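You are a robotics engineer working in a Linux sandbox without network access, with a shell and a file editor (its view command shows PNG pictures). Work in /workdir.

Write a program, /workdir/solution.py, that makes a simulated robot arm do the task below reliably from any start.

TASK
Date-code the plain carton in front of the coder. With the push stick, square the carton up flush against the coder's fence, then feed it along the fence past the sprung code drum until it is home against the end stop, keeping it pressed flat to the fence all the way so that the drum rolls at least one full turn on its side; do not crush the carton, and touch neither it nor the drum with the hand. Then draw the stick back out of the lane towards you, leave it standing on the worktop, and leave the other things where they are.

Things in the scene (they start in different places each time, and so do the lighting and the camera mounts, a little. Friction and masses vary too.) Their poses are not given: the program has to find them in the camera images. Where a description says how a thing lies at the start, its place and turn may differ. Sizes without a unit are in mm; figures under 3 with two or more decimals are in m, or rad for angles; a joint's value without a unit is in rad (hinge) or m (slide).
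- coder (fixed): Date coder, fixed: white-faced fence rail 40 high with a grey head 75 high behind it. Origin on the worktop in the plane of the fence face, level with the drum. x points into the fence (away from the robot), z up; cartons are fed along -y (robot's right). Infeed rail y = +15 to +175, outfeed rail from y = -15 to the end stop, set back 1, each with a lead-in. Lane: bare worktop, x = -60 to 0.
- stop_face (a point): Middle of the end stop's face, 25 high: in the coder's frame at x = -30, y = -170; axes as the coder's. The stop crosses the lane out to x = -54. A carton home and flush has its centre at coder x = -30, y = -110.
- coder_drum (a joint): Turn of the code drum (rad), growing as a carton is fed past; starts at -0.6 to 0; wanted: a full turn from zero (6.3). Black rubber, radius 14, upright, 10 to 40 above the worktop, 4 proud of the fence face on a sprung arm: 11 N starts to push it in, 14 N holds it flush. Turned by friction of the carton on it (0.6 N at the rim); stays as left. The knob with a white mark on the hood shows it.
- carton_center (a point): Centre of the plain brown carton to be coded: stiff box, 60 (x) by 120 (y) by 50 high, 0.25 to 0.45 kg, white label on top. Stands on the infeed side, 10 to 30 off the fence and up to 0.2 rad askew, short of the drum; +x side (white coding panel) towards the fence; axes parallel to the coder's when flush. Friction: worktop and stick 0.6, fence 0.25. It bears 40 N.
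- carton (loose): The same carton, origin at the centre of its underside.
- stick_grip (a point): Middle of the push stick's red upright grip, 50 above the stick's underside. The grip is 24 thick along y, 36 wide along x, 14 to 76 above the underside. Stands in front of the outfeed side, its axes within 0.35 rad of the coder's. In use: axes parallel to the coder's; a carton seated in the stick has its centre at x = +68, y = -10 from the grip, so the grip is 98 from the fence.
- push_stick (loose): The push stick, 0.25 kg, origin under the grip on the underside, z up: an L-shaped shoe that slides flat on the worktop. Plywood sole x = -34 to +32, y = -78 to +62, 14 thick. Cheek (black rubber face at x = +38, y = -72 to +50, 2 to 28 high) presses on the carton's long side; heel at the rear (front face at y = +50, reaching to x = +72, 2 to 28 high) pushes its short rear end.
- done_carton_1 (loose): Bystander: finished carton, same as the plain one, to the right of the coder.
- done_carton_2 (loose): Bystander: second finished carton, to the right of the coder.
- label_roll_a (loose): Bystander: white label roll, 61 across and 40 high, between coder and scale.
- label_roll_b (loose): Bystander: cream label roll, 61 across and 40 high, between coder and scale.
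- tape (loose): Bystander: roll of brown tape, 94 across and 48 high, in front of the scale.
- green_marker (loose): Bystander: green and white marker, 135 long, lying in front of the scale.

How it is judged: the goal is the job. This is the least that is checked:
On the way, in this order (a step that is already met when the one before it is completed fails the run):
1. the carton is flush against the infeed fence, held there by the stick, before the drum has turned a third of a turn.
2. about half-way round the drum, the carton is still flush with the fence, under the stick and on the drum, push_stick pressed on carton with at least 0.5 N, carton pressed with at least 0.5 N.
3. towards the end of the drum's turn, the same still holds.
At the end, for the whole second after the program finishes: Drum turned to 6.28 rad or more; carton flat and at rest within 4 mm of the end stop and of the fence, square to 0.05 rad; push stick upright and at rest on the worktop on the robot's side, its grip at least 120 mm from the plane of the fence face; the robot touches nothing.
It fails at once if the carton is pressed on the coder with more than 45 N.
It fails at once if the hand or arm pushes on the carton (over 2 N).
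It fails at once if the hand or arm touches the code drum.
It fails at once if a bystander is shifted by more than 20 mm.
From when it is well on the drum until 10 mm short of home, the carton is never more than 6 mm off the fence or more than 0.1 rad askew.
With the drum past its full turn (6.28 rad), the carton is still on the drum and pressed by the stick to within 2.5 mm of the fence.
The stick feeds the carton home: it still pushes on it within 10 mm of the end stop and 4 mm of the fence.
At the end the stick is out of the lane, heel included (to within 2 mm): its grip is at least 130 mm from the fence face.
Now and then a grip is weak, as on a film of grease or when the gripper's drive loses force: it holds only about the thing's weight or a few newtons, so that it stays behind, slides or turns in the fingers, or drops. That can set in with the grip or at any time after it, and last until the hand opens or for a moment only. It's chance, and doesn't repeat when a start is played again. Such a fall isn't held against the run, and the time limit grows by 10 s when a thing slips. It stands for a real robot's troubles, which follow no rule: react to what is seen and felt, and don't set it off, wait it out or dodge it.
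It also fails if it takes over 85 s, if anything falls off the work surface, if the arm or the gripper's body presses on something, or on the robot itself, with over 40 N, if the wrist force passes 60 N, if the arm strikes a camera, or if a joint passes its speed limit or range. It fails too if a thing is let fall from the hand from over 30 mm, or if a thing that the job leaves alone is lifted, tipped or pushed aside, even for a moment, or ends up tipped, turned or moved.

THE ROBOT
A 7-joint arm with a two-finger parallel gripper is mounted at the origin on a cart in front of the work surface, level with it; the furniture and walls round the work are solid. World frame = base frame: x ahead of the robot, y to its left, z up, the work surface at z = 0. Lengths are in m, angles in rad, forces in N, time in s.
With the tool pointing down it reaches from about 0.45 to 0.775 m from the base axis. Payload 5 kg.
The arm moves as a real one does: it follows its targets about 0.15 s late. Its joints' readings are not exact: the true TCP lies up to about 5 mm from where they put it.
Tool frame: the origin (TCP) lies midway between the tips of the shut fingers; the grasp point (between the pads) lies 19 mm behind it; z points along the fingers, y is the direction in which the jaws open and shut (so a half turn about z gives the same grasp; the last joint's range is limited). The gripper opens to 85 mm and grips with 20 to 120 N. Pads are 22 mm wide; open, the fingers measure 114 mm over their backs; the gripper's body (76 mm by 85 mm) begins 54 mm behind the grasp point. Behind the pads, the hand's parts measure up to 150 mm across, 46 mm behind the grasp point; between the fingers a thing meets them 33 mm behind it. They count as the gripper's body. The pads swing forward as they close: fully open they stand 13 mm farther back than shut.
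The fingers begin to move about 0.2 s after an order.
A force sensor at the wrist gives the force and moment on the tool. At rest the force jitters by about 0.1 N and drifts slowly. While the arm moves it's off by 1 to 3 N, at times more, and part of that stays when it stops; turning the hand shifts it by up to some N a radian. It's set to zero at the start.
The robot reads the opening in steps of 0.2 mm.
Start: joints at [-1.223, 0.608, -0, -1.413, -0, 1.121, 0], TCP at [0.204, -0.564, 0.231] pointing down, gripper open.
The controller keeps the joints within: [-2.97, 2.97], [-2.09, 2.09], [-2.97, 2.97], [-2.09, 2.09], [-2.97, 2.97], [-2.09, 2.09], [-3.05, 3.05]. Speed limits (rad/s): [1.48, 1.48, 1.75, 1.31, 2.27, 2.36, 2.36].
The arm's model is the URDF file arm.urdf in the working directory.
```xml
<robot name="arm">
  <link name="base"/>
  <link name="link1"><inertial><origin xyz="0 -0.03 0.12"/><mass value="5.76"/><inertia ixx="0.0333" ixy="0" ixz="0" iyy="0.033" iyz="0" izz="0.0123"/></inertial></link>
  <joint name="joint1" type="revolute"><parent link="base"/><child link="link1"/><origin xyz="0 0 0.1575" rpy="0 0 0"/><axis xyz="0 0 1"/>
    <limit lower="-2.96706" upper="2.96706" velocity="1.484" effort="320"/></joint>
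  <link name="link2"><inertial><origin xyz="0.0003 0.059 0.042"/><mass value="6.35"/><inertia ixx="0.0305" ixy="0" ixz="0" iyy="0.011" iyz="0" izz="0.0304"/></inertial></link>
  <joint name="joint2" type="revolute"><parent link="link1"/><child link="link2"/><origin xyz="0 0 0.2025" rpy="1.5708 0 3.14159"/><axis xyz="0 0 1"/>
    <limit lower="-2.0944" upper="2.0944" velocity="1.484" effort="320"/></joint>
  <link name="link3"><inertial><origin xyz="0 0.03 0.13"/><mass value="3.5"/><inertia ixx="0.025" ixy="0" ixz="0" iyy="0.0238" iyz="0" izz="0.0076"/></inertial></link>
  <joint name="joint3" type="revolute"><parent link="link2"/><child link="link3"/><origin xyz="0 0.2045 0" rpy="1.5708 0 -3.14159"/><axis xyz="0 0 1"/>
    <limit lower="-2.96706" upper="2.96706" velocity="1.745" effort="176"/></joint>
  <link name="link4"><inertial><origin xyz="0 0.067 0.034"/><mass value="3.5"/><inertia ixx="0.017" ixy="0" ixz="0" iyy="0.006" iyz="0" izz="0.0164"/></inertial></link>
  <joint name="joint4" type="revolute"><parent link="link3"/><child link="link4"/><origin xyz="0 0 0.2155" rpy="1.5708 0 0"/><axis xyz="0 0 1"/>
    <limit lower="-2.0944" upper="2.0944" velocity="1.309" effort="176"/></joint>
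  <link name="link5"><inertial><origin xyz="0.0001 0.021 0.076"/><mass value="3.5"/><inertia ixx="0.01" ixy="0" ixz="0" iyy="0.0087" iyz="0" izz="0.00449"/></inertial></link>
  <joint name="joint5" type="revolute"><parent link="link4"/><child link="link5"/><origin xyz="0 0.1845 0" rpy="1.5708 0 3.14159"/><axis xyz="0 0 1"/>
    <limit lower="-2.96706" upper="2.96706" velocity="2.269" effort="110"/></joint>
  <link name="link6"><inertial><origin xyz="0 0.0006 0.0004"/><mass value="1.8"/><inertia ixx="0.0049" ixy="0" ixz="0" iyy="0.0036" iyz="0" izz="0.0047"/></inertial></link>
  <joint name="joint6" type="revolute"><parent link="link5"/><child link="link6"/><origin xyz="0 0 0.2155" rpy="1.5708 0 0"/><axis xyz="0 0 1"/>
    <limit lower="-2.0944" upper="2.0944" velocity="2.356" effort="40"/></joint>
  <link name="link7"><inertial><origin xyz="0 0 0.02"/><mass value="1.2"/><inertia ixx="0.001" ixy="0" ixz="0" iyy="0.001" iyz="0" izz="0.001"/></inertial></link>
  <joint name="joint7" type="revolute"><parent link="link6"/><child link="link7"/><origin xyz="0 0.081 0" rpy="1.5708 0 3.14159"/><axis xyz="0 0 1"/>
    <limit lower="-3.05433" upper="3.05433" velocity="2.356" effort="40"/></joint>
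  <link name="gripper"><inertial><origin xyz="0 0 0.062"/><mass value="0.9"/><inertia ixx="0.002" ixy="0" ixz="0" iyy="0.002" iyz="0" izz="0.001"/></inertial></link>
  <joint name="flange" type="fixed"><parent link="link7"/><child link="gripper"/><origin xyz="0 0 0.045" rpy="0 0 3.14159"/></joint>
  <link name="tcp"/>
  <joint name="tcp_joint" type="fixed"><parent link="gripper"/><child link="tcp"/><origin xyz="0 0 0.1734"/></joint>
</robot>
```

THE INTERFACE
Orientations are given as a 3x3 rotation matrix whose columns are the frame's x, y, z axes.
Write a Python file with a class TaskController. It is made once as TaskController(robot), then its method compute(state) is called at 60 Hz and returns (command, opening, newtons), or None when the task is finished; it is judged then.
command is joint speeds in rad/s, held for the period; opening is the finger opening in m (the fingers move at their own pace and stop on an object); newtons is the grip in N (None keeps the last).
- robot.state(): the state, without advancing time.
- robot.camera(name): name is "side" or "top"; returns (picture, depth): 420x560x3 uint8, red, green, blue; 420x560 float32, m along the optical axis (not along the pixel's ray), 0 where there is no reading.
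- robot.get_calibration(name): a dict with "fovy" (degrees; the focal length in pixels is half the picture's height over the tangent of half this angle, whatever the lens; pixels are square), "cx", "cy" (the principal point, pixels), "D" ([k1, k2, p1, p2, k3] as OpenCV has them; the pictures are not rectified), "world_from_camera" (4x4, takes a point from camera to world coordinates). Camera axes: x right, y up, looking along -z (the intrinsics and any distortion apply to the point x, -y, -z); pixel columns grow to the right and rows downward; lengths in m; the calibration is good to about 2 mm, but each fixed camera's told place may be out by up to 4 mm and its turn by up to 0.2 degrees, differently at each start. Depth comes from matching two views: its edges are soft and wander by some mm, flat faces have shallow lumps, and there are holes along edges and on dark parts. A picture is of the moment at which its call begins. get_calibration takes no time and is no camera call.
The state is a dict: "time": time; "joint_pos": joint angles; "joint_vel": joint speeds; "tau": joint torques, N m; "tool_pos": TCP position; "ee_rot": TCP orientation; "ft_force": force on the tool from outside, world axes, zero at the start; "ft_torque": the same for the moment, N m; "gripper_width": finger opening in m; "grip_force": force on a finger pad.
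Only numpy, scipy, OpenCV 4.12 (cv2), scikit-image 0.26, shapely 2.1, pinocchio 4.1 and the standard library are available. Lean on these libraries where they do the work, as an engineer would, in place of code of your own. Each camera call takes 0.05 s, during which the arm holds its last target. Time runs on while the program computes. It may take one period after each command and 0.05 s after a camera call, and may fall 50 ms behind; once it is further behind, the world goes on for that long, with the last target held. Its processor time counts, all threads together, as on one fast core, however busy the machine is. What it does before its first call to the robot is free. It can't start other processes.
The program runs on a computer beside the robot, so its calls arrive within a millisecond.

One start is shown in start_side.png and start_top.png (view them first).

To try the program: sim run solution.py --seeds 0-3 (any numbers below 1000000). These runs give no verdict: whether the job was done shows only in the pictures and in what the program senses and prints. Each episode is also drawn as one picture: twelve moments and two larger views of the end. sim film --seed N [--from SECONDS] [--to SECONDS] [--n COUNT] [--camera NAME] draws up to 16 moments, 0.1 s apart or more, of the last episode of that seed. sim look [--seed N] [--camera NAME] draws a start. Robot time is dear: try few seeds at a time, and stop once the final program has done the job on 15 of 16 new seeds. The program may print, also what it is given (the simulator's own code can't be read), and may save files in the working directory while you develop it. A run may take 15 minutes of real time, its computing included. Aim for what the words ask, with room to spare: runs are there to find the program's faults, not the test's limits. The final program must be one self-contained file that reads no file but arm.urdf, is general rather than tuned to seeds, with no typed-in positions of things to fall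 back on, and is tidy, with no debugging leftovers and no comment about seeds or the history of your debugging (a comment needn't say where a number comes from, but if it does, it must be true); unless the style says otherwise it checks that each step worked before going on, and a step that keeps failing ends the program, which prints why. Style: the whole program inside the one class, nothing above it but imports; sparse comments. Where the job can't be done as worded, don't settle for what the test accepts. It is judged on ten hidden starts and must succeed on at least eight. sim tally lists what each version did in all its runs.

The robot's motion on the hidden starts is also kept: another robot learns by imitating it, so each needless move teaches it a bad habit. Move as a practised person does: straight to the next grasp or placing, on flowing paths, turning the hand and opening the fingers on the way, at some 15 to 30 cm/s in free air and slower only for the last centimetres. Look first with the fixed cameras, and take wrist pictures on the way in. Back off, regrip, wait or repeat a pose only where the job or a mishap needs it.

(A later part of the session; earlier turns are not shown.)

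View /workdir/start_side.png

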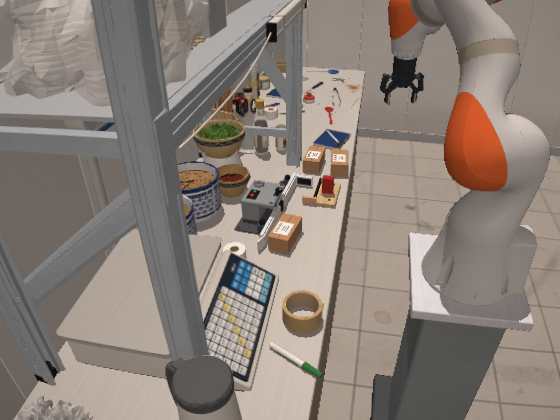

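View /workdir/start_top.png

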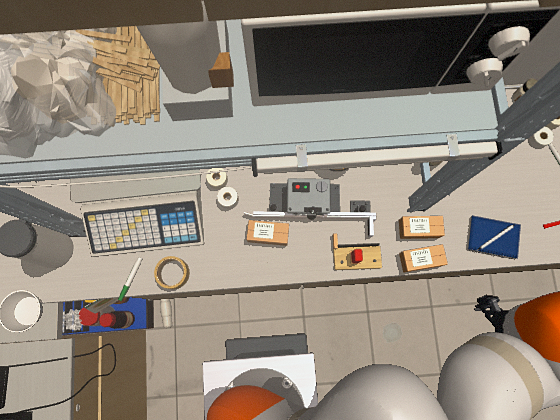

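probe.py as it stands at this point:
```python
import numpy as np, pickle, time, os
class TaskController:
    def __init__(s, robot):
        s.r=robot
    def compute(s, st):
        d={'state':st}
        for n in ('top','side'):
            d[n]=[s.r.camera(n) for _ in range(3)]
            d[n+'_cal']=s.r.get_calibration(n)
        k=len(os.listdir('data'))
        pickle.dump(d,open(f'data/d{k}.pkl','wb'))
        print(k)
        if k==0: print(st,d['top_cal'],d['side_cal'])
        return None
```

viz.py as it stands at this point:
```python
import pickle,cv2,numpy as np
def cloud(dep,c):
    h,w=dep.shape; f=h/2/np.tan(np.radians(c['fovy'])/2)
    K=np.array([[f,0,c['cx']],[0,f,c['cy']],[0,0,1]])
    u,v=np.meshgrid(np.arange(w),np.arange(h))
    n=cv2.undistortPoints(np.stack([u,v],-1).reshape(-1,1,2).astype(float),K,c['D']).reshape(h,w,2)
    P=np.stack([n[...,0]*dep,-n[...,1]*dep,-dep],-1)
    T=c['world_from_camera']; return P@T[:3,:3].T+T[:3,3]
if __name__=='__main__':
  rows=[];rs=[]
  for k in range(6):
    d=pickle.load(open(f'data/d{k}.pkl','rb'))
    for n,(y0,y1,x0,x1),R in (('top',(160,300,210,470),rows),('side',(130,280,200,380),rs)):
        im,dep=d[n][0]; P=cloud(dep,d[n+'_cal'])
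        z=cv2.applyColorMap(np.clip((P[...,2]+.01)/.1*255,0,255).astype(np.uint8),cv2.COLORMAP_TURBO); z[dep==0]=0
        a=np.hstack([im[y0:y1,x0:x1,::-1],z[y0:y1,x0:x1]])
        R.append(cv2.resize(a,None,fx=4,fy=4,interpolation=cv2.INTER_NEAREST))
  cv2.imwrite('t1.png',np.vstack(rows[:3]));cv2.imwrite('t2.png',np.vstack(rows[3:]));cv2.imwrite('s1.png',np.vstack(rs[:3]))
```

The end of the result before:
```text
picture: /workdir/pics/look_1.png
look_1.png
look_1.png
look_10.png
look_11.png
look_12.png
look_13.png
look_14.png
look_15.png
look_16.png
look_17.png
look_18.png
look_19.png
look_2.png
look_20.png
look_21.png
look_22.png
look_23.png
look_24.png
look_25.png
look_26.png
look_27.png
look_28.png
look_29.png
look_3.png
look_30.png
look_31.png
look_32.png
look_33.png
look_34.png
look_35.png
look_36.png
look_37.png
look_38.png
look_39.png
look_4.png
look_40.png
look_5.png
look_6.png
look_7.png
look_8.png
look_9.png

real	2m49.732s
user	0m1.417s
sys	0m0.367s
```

```bash
cd /workdir; python -c "
import cv2,numpy as np
t=[]
for i in range(1,41):
    im=cv2.imread(f'pics/look_{i}.png'); 
    if i==1:print(im.shape)
    s=im.shape[1]/560
    c=cv2.resize(im[int(150*s):int(310*s),int(190*s):int(470*s)],(420,240)); cv2.putText(c,str(i+5),(5,230),0,.8,(0,0,255),2); t.append(c)
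cv2.imwrite('m.png',np.vstack([np.hstack(t[i:i+5]) for i in range(0,40,5)]))"
```

View /workdir/m.png

```text
(420, 560, 3)
```

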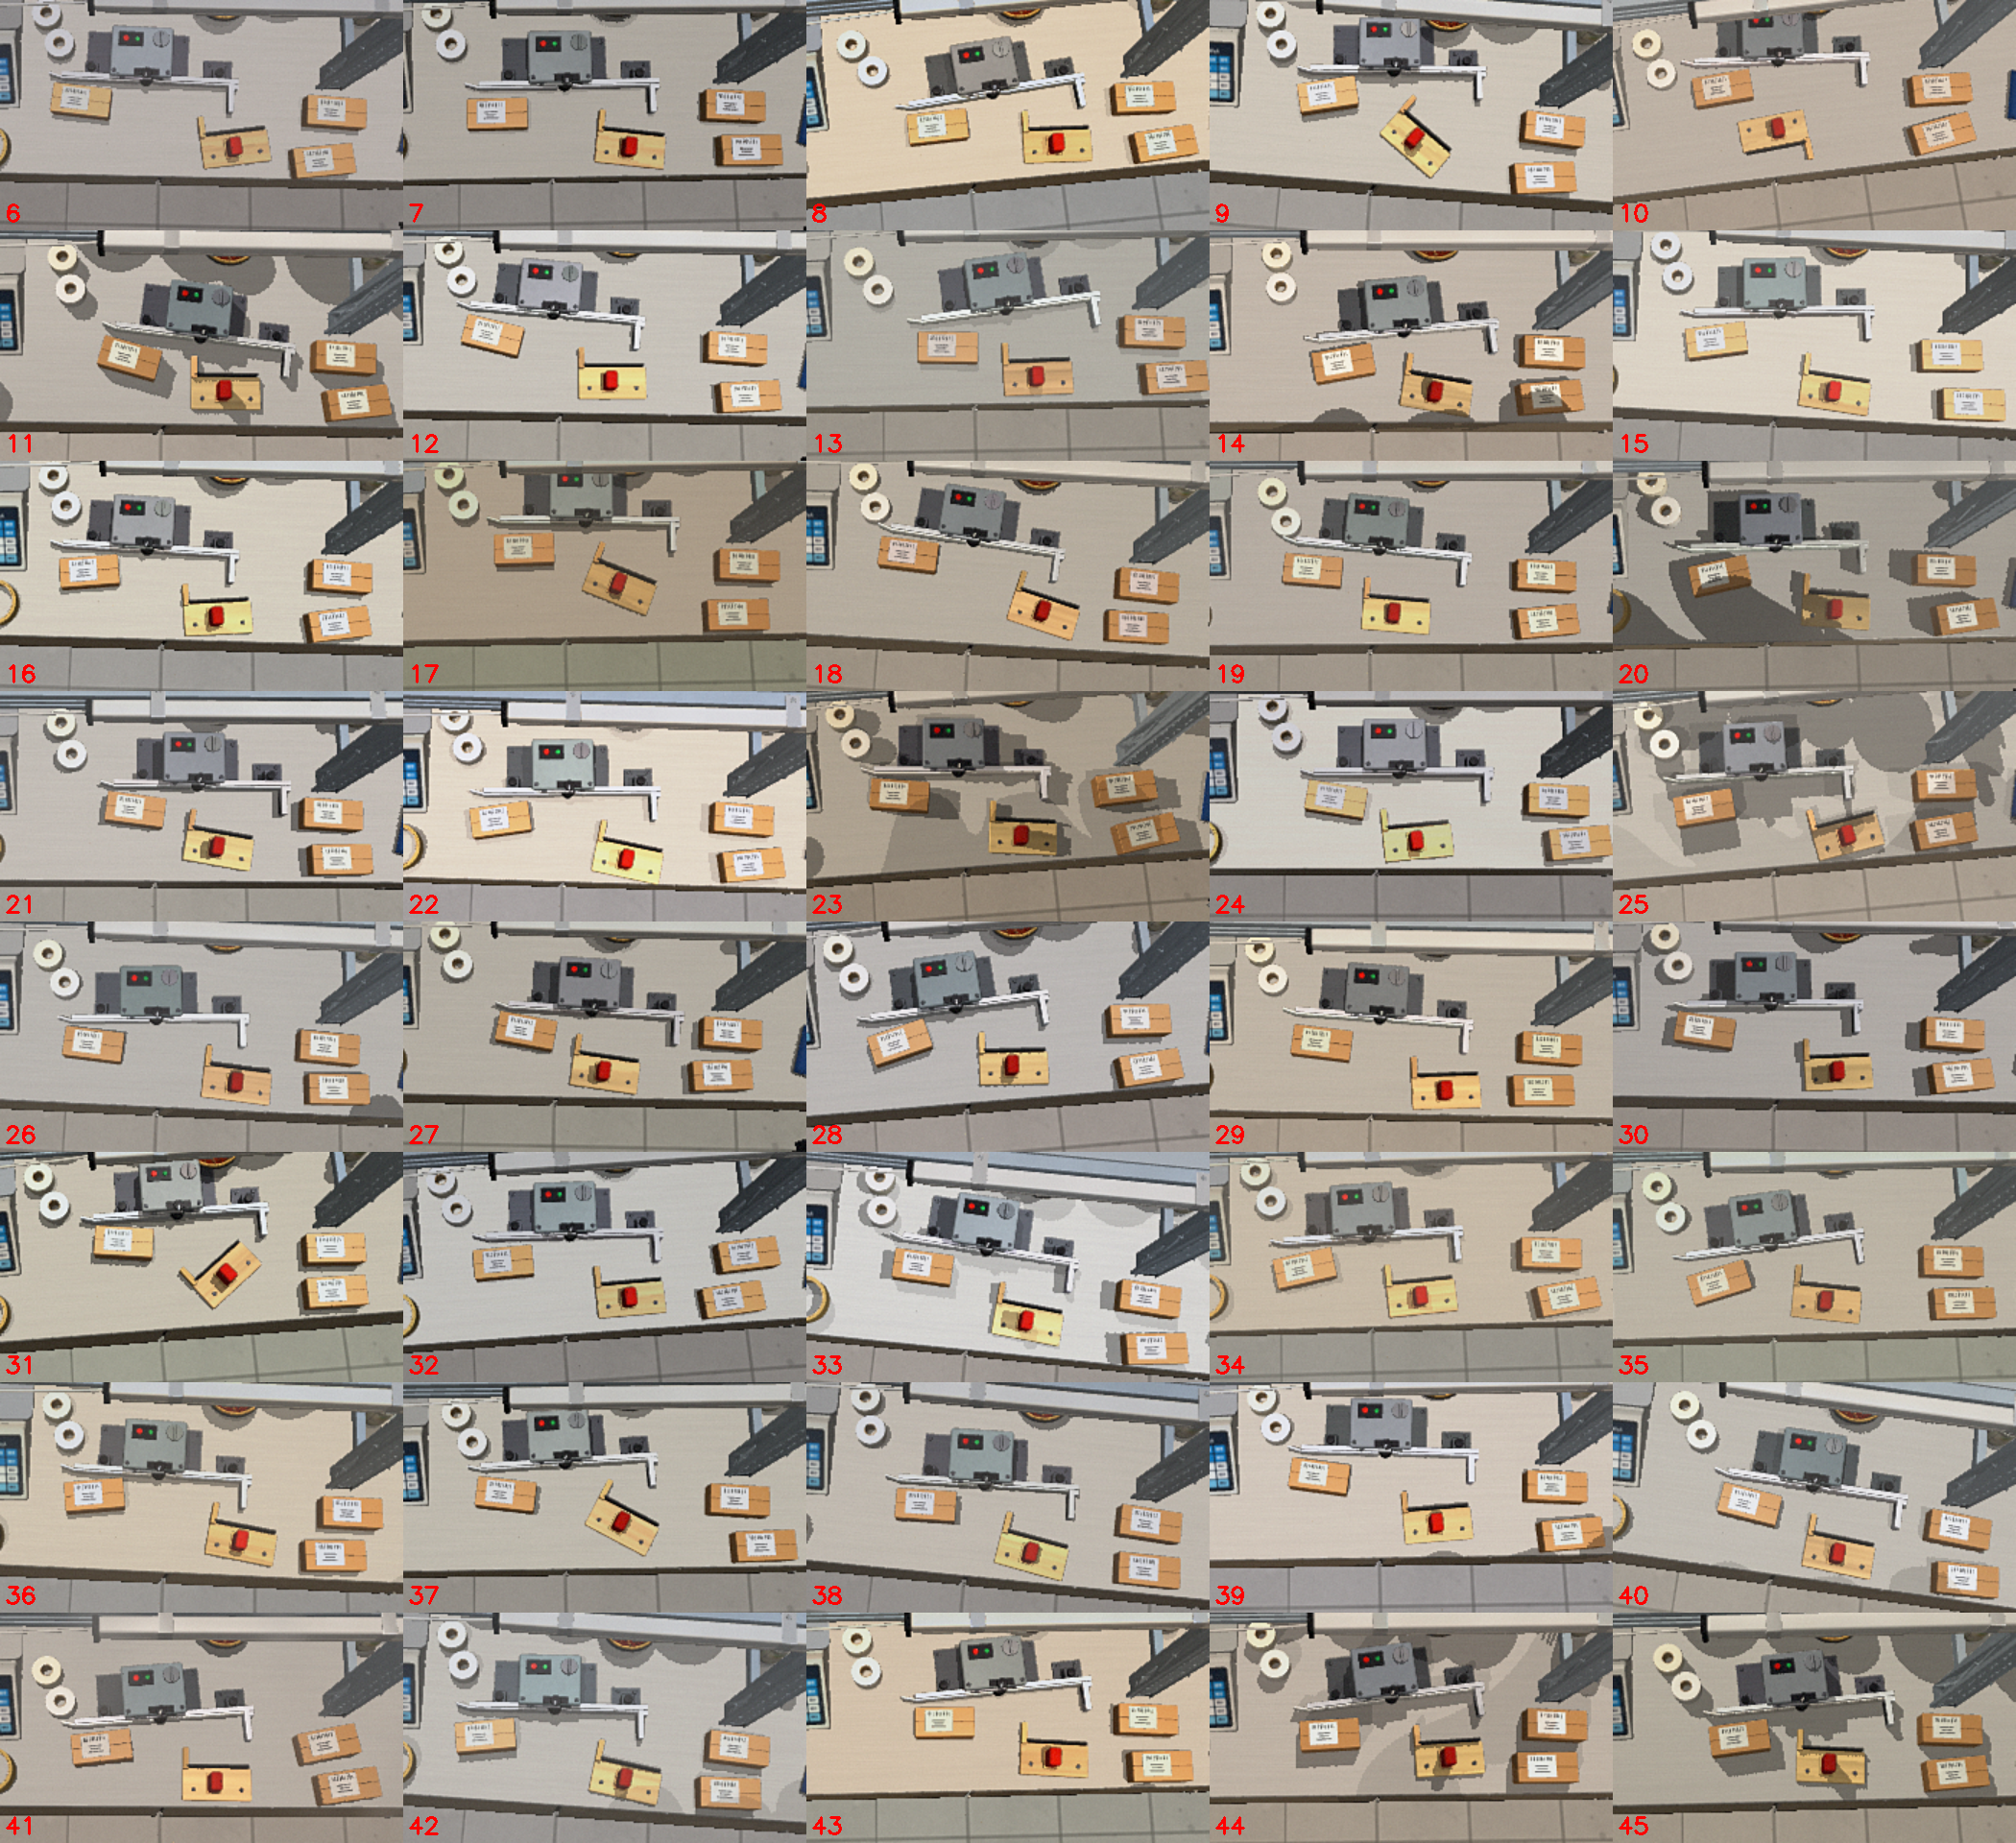

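```bash
cd /workdir; rm pics/look_*; cat > probe.py <<'E'
import numpy as np, pickle
class TaskController:
    def __init__(s, robot):
        s.r=robot
    def compute(s, st):
        d={'state':st}
        for n in ('top','side'):
            d[n]=[s.r.camera(n)]
            d[n+'_cal']=s.r.get_calibration(n)
        k=int(d['top_cal']['cx']*1e4)%100000
        pickle.dump(d,open(f'data/e{k}.pkl','wb'))
        print(k)
        return None
E
for s in 10 11 14 17 20 23 25 33 44 22; do k=$(sim run probe.py --seeds $s | grep -A1 printed | tail -1 | tr -d ' '); mv data/e$k.pkl data/d$s.pkl; done; ls data
cat > v2.py <<'E'
from viz import *
import glob
out=np.zeros((900,1100,3),np.uint8)
d=pickle.load(open('data/d1.pkl','rb'))
for n in('side','top'):
    im,dep=d[n][0];P=cloud(dep,d[n+'_cal'])[dep>0];c=im[dep>0]
    m=(P[:,1]>-.7)&(P[:,1]<.3)
    for p,cc in zip(P[m],c[m]):
        u,v=int(p[0]*1000),int(850-p[2]*1000)
        if 0<=u<1100 and 0<=v<900: out[v,u]=cc[::-1]
for x in range(0,1100,100): cv2.line(out,(x,0),(x,900),(0,80,0)); cv2.line(out,(0,850-x),(1100,850-x),(0,80,0))
cv2.imwrite('a.png',out)
t=[]
for f in sorted(glob.glob('data/d*.pkl')):
    d=pickle.load(open(f,'rb')); im,dep=d['top'][0];P=cloud(dep,d['top_cal'])
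    m=(abs(P[...,2])<.012)&(dep>0)&(P[...,0]>.3)&(abs(P[...,1]+.1)<.4)
    print(f,d['top_cal']['world_from_camera'][:3,3].round(3),d['side_cal']['world_from_camera'][:3,3].round(3),np.percentile(P[m][:,0],.5).round(3),np.median(P[m][:,2]).round(4))
    w=np.median(im[m],0); I=im/w
    ch=(I[...,0]-I[...,2])/(I.sum(-1)/3+.05)
    t.append(cv2.resize(cv2.applyColorMap(np.clip(ch[160:300,210:470]*200+30,0,255).astype(np.uint8),cv2.COLORMAP_TURBO),None,fx=2,fy=2,interpolation=0))
cv2.imwrite('m.png',np.vstack([np.hstack(t[i:i+4]) for i in range(0,16,4)]))
E
python v2.py
```

View /workdir/m.png

View /workdir/a.png

```text
d0.pkl
d1.pkl
d10.pkl
d11.pkl
d14.pkl
d17.pkl
d2.pkl
d20.pkl
d22.pkl
d23.pkl
d25.pkl
d3.pkl
d33.pkl
d4.pkl
d44.pkl
d5.pkl
data/d0.pkl [ 0.282 -0.086  1.347] [0.301 0.981 0.823] 0.354 0.0012
data/d1.pkl [ 0.28  -0.075  1.35 ] [0.283 0.976 0.8  ] 0.357 0.0089
data/d10.pkl [ 0.27  -0.09   1.377] [0.298 0.994 0.798] 0.359 -0.0017
data/d11.pkl [ 0.26  -0.089  1.344] [0.288 0.973 0.803] 0.353 -0.0051
data/d14.pkl [ 0.258 -0.093  1.344] [0.316 0.99  0.804] 0.352 0.0081
data/d17.pkl [ 0.28  -0.08   1.342] [0.294 0.955 0.817] 0.355 -0.0031
data/d2.pkl [ 0.267 -0.093  1.373] [0.305 0.975 0.817] 0.358 0.0064
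data/d20.pkl [ 0.288 -0.081  1.369] [0.301 0.961 0.831] 0.355 -0.0012
data/d22.pkl [ 0.285 -0.094  1.379] [0.29  0.957 0.807] 0.358 -0.0011
data/d23.pkl [ 0.265 -0.085  1.373] [0.297 0.975 0.809] 0.358 0.001
data/d25.pkl [ 0.264 -0.076  1.368] [0.286 0.963 0.833] 0.356 -0.0024
data/d3.pkl [ 0.282 -0.093  1.369] [0.283 0.971 0.814] 0.358 0.0035
data/d33.pkl [ 0.282 -0.108  1.367] [0.312 0.954 0.819] 0.355 0.0073
data/d4.pkl [ 0.258 -0.087  1.374] [0.313 0.971 0.808] 0.356 0.0031
data/d44.pkl [ 0.283 -0.093  1.361] [0.281 0.967 0.816] 0.359 0.0088
data/d5.pkl [ 0.284 -0.088  1.344] [0.29  0.983 0.823] 0.355 -0.0048
```

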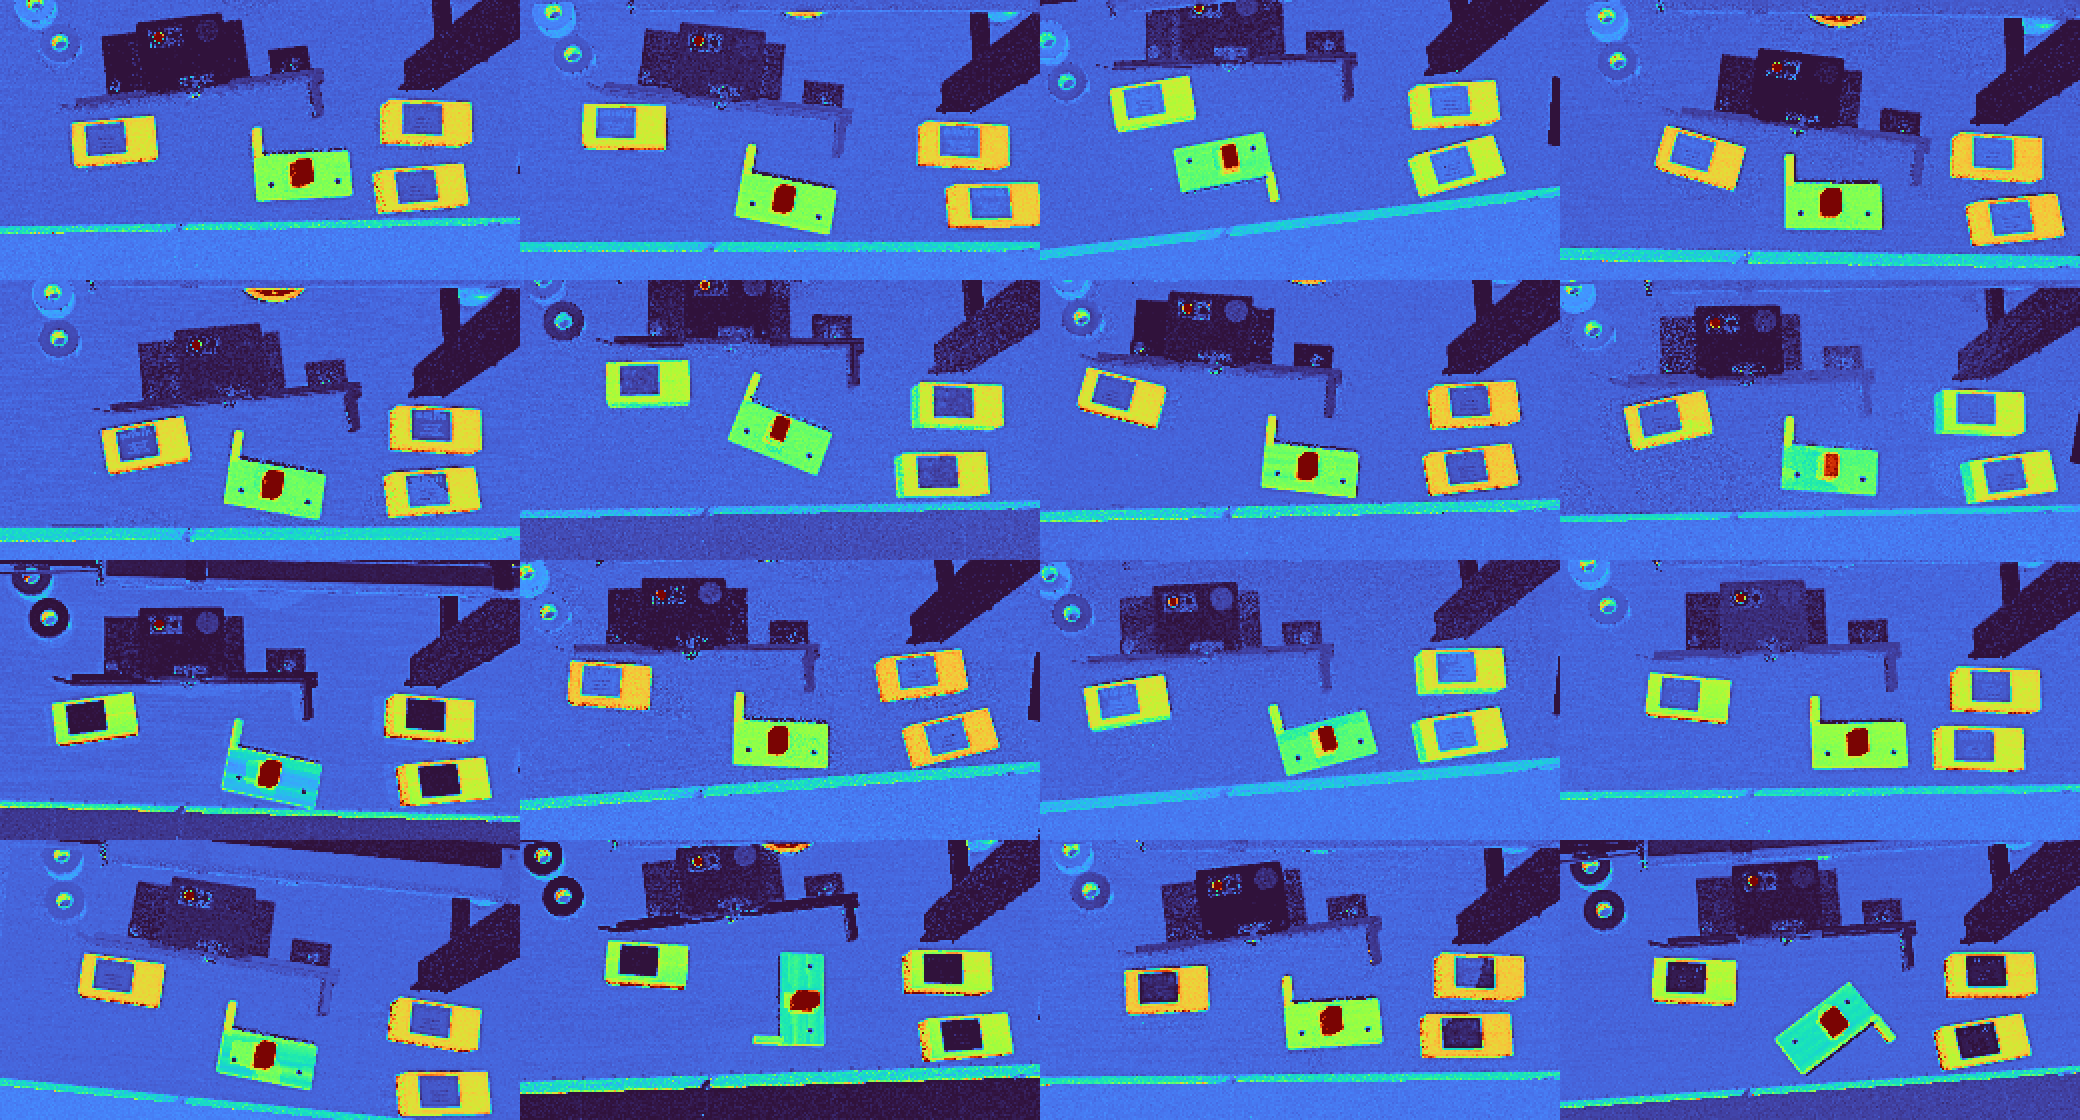

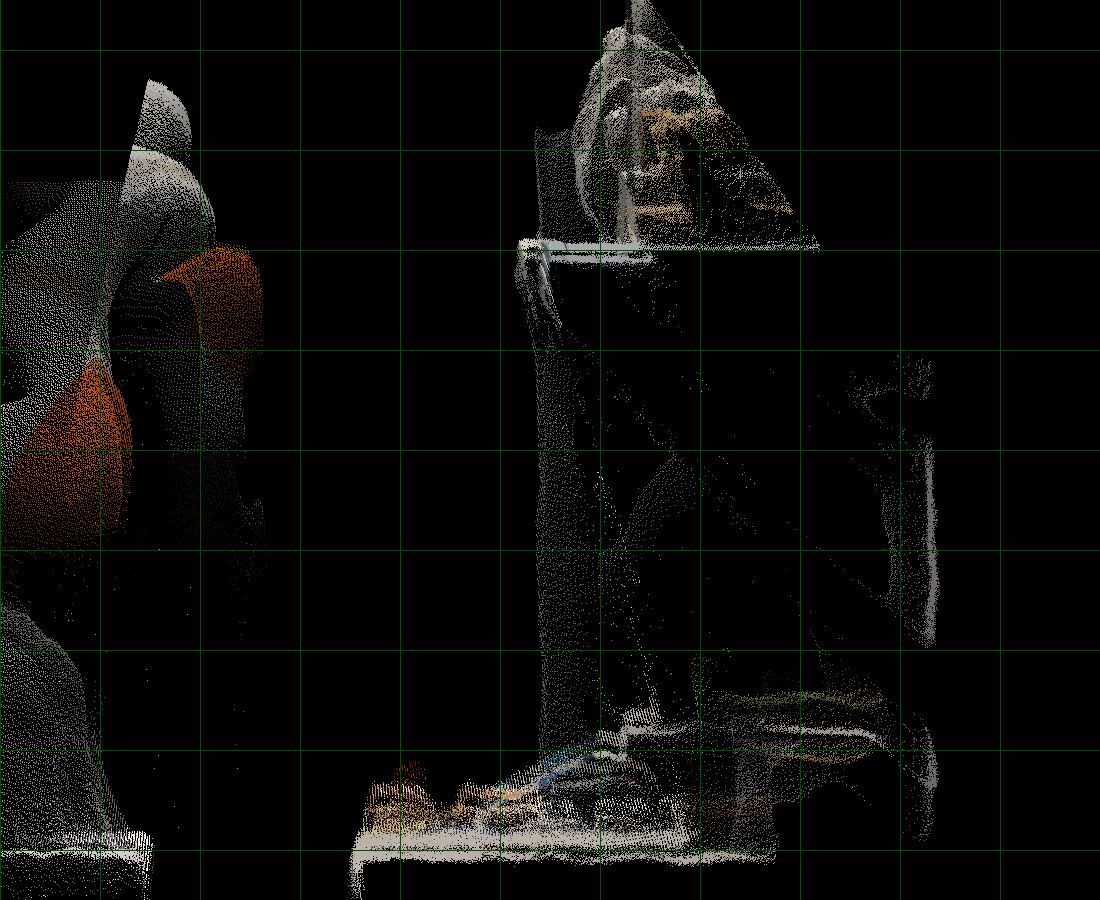

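```bash
cd /workdir; cat > perc.py <<'E'
import pickle,glob,time,cv2,numpy as np
from scipy import ndimage, optimize
class P:
    CARTON = [(-.03,.03,-.06,.06,0,.05)]
    WOOD = [(-.034,.032,-.078,.062,0,.014),(.032,.072,.05,.062,.002,.028)]
    CHEEK = [(.032,.038,-.072,.05,.002,.028)]
    GRIP = [(-.018,.018,-.012,.012,.014,.076)]
    @staticmethod
    def place(pose,pts):
        c,s=np.cos(pose[2]),np.sin(pose[2]); out=np.array(pts,float)
        out[...,:2]=out[...,:2]@np.array([[c,s],[-s,c]])+pose[:2]; return out
    def view(self,im,dep,cal):
        h,w=dep.shape; f=h/2/np.tan(np.radians(cal['fovy'])/2)
        K=np.array([[f,0,cal['cx']],[0,f,cal['cy']],[0,0,1]])
        T=cal['world_from_camera']; R=T[:3,:3]*[1,-1,-1]; o=T[:3,3]
        uv=np.mgrid[:h,:w][::-1].reshape(2,-1).T.astype(np.float32)
        n=cv2.undistortPoints(uv[:,None],K,cal['D']).reshape(h,w,2)
        rays=np.dstack([n,np.ones((h,w))])@R.T
        pts=o+rays*dep[...,None]
        top=(dep>0)&(abs(pts[...,2])<.02)&(np.hypot(pts[...,0],pts[...,1])<.8)&(pts[...,0]>.25)
        z=np.median(pts[top,2]); top&=abs(pts[...,2]-z)<.007
        pts=o+rays*dep[...,None]*o[2]/(o[2]-z)
        rgb=im/np.median(im[top],0)
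        def proj(p):
            c=(p-o)@R; x=c[...,:2]/c[...,2:]; r2=(x*x).sum(-1,keepdims=True)
            return x*(1+cal['D'][0]*r2)*f+K[:2,2]
        return dict(rgb=rgb.astype(np.float32),pts=pts,ok=dep>0,proj=proj,top=top)
    def coder(self,v):
        p=v['pts'][v['ok']]; p=p[(p[:,2]>-.02)&(p[:,2]<.11)&(p[:,0]>.25)&(np.hypot(p[:,0],p[:,1])<.9)]
        cell=.005; x0,y0=.2,-.7
        ij=((p[:,:2]-[x0,y0])/cell).astype(int); m=(ij>=0).all(1)&(ij<[140,280]).all(1)
        k=ij[m,0]*280+ij[m,1]; W=np.bincount(k,minlength=140*280).reshape(140,280); H=np.bincount(k,p[m,2],140*280).reshape(140,280)/np.maximum(W,1)
        W=(W>0).astype(np.float32);H=H.astype(np.float32)
        g=np.stack(np.meshgrid(np.arange(-20,21),np.arange(-42,43),indexing='ij'),-1)*cell
        best=[]
        for a in np.arange(-.48,.49,.04):
            T=self.coder_height(self.place([0,0,-a],g)).astype(np.float32)
            s=cv2.matchTemplate(H,T,cv2.TM_CCOEFF_NORMED); _,mx,_,(j,i)=cv2.minMaxLoc(s)
            best.append((mx,x0+(i+20.5)*cell,y0+(j+42.5)*cell,a))
        b=max(best); pose=np.array(b[1:])
        l=self.place([0,0,-pose[2]],p[:,:2]-pose[:2]); m=(abs(l[:,1])<.2)&(l[:,0]<.06)&(l[:,0]>np.where(l[:,1]<-.14,-.065,-.012)); q=p[m]
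        r=optimize.least_squares(lambda s:self.coder_height(self.place([0,0,-s[2]],q[:,:2]-s[:2]))-q[:,2],pose,loss='soft_l1',f_scale=.005,x_scale=[1,1,8])
        return r.x,b[0]
    def coder_height(self,l):
        h=0
        for x0,x1,y0,y1,z in [(0,.016,-.186,.175,.04),(-.054,0,-.184,-.17,.03),(.01,.11,-.05,.07,.075)]:
            d=np.minimum(np.minimum(l[...,0]-x0,x1-l[...,0]),np.minimum(l[...,1]-y0,y1-l[...,1]))
            h=np.maximum(h,z*(.5+.5*np.tanh(d/.005)))
        return h
if __name__=='__main__':
    s=P();A=[];Hs=[]
    for f in sorted(glob.glob('data/d*.pkl')):
        d=pickle.load(open(f,'rb'));t=time.time();v=s.view(*d['top'][0],d['top_cal']);t1=time.time();c,sc=s.coder(v);print(f,c.round(4),round(sc,2),round(t1-t,2),round(time.time()-t1,2))
        gx,gy=np.meshgrid(np.arange(130,-80,-.5)/1e3,np.arange(220,-220,-.5)/1e3,indexing='ij')
        uv=v['proj'](s.place(c,np.dstack([gx,gy,gx*0+.04]))).astype(np.float32)
        A.append(cv2.remap(v['rgb'],uv,None,cv2.INTER_LINEAR)[...,::-1]*170)
        from scipy.interpolate import griddata
        p=v['pts'][v['ok']];l=s.place([0,0,-c[2]],p[:,:2]-c[:2]);m=(abs(l)<.24).all(1)&(p[:,2]<.12)&(p[:,2]>-.02)
        Hs.append(griddata(l[m],p[m,2],(gx,gy),'nearest'))
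    def grid(a):
        a=np.clip(a,0,255).astype(np.uint8).copy()
        for y in(175,0,-170):cv2.line(a,((220-y)*2,0),((220-y)*2,420),(0,0,255))
        for x in (0,-54):cv2.line(a,(0,(130-x)*2),(880,(130-x)*2),(0,0,255))
        return a
    Hm=cv2.applyColorMap(np.clip(np.median(Hs,0)*2550+20,0,255).astype(np.uint8),cv2.COLORMAP_TURBO)
    cv2.imwrite('a.png',cv2.resize(np.vstack([grid(np.mean(A,0)),grid(Hm)]),None,fx=2,fy=2))
    cv2.imwrite('m.png',np.vstack([np.hstack([grid(a)[180:390] for a in A[i:i+2]]) for i in range(0,16,2)]))
E
python perc.py
```

View /workdir/a.png

View /workdir/m.png

```text
data/d0.pkl [ 0.5309 -0.1689  0.1086] 0.82 0.09 0.08
data/d1.pkl [ 0.5488 -0.1604 -0.1016] 0.84 0.06 0.08
data/d10.pkl [ 0.3703 -0.5176  0.2796] 0.74 0.06 0.08
data/d11.pkl [ 0.5138 -0.2239 -0.094 ] 0.82 0.06 0.07
data/d14.pkl [ 0.5234 -0.2086  0.086 ] 0.81 0.06 0.06
data/d17.pkl [ 0.353  -0.4978  0.1143] 0.75 0.06 0.08
data/d2.pkl [ 0.5524 -0.133  -0.0764] 0.8 0.06 0.07
data/d20.pkl [ 0.5366 -0.1716  0.0134] 0.84 0.05 0.06
data/d22.pkl [ 0.5275 -0.1556  0.057 ] 0.84 0.05 0.07
data/d23.pkl [ 0.5432 -0.1527 -0.0585] 0.8 0.05 0.07
data/d25.pkl [ 5.302e-01 -1.363e-01 -5.000e-04] 0.83 0.06 0.07
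data/d3.pkl [ 0.5386 -0.1877  0.0383] 0.83 0.06 0.07
data/d33.pkl [ 0.5495 -0.1758 -0.0305] 0.83 0.05 0.06
data/d4.pkl [ 0.5779 -0.1978  0.0835] 0.75 0.06 0.09
data/d44.pkl [ 0.5467 -0.1798  0.1104] 0.82 0.06 0.07
data/d5.pkl [ 0.5514 -0.2163 -0.0025] 0.84 0.06 0.08
```

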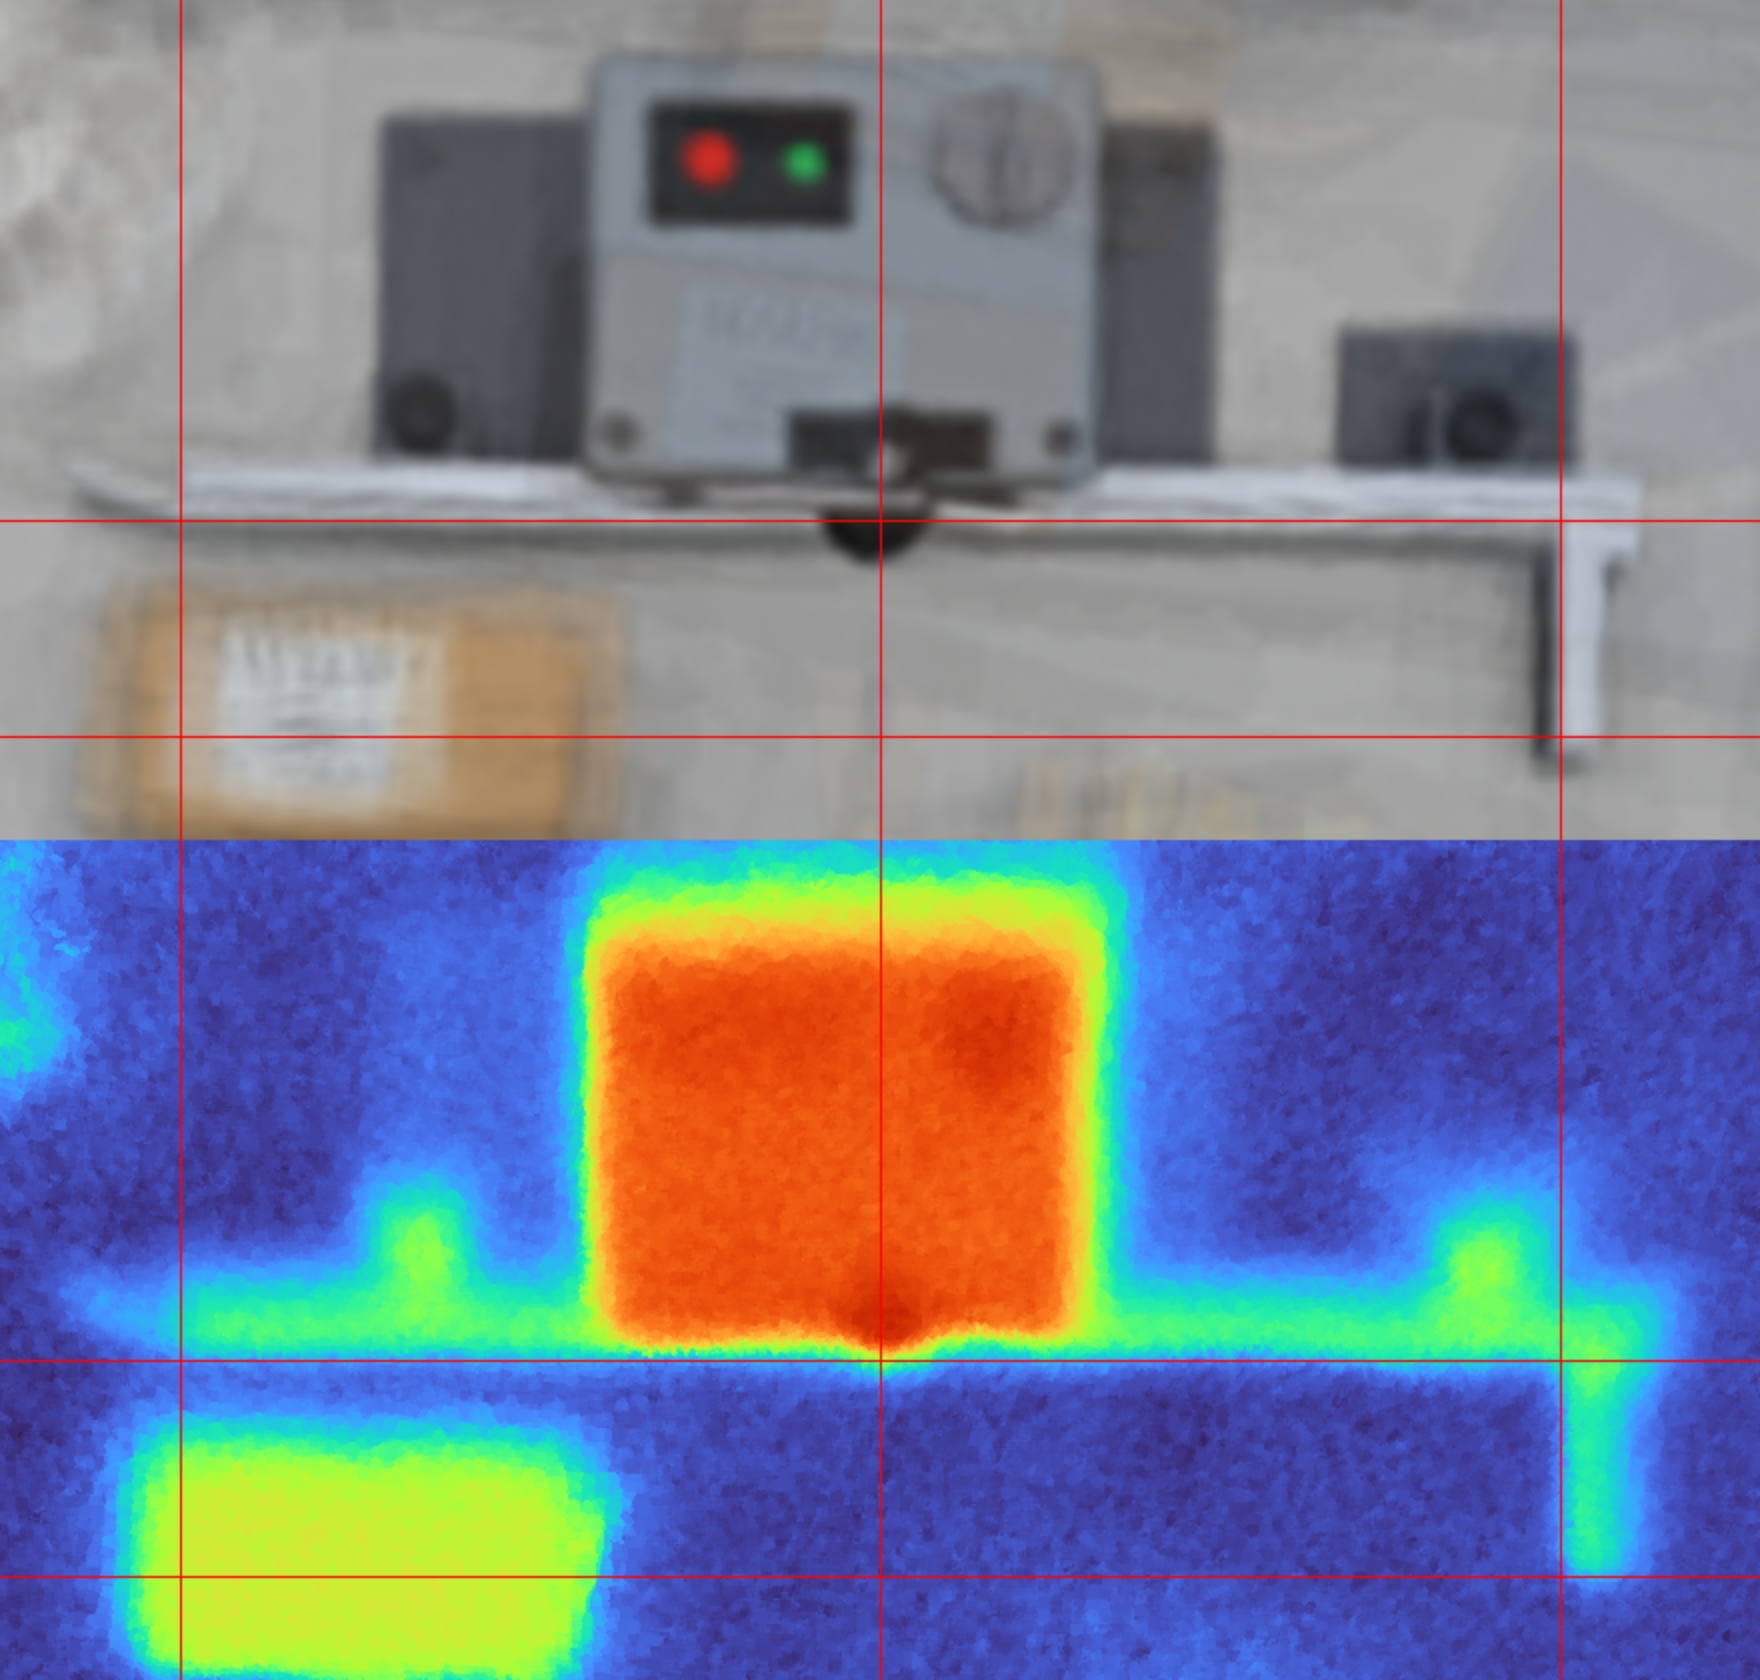

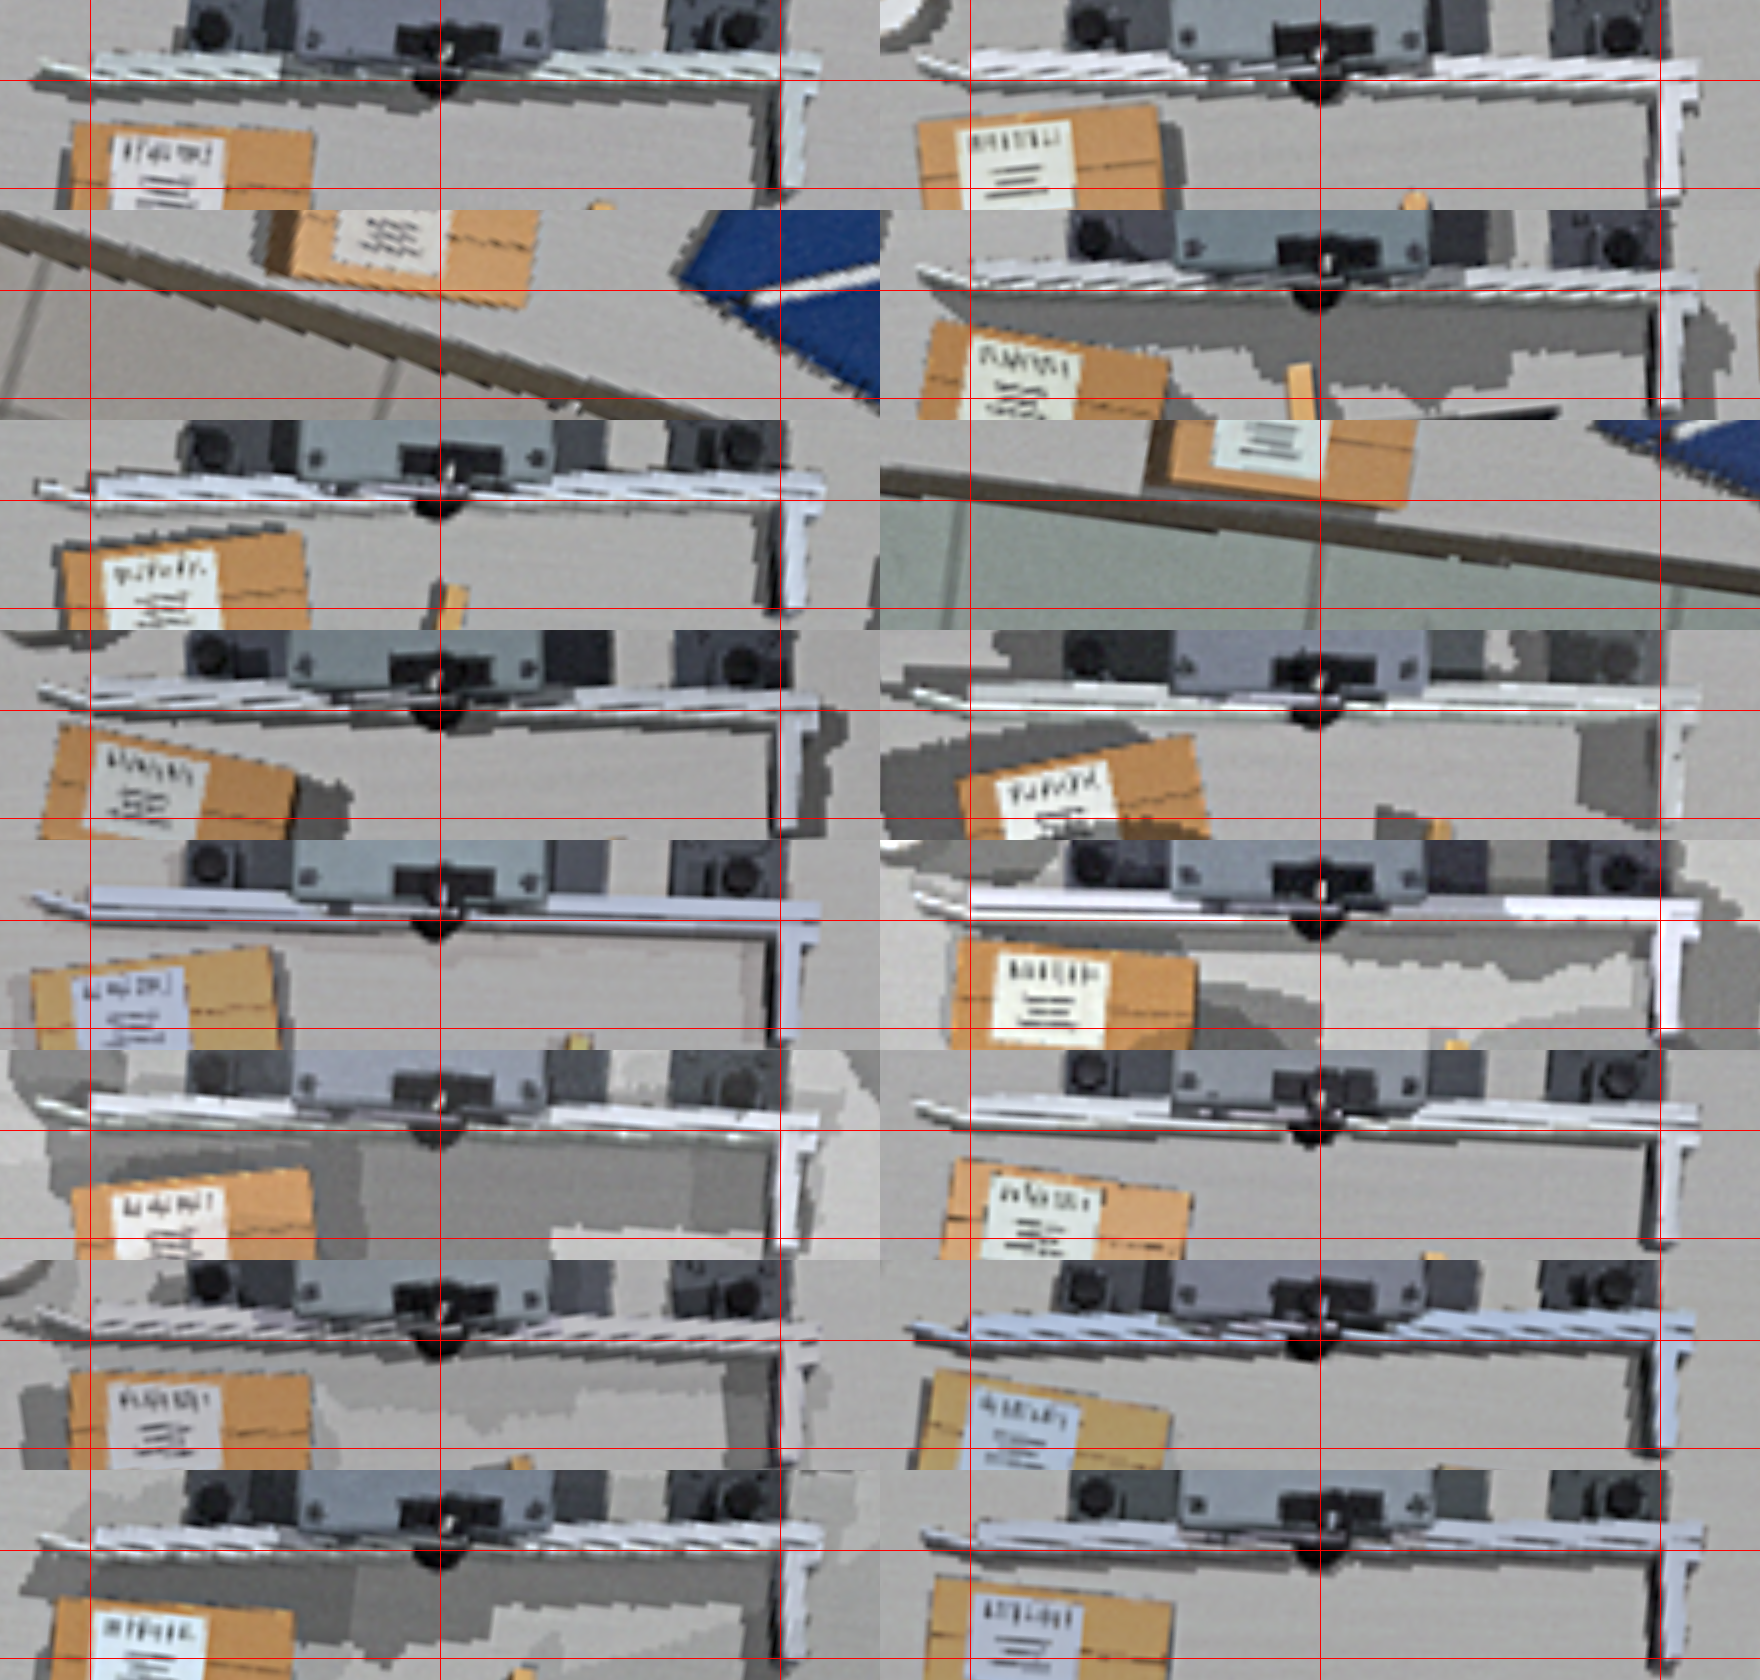

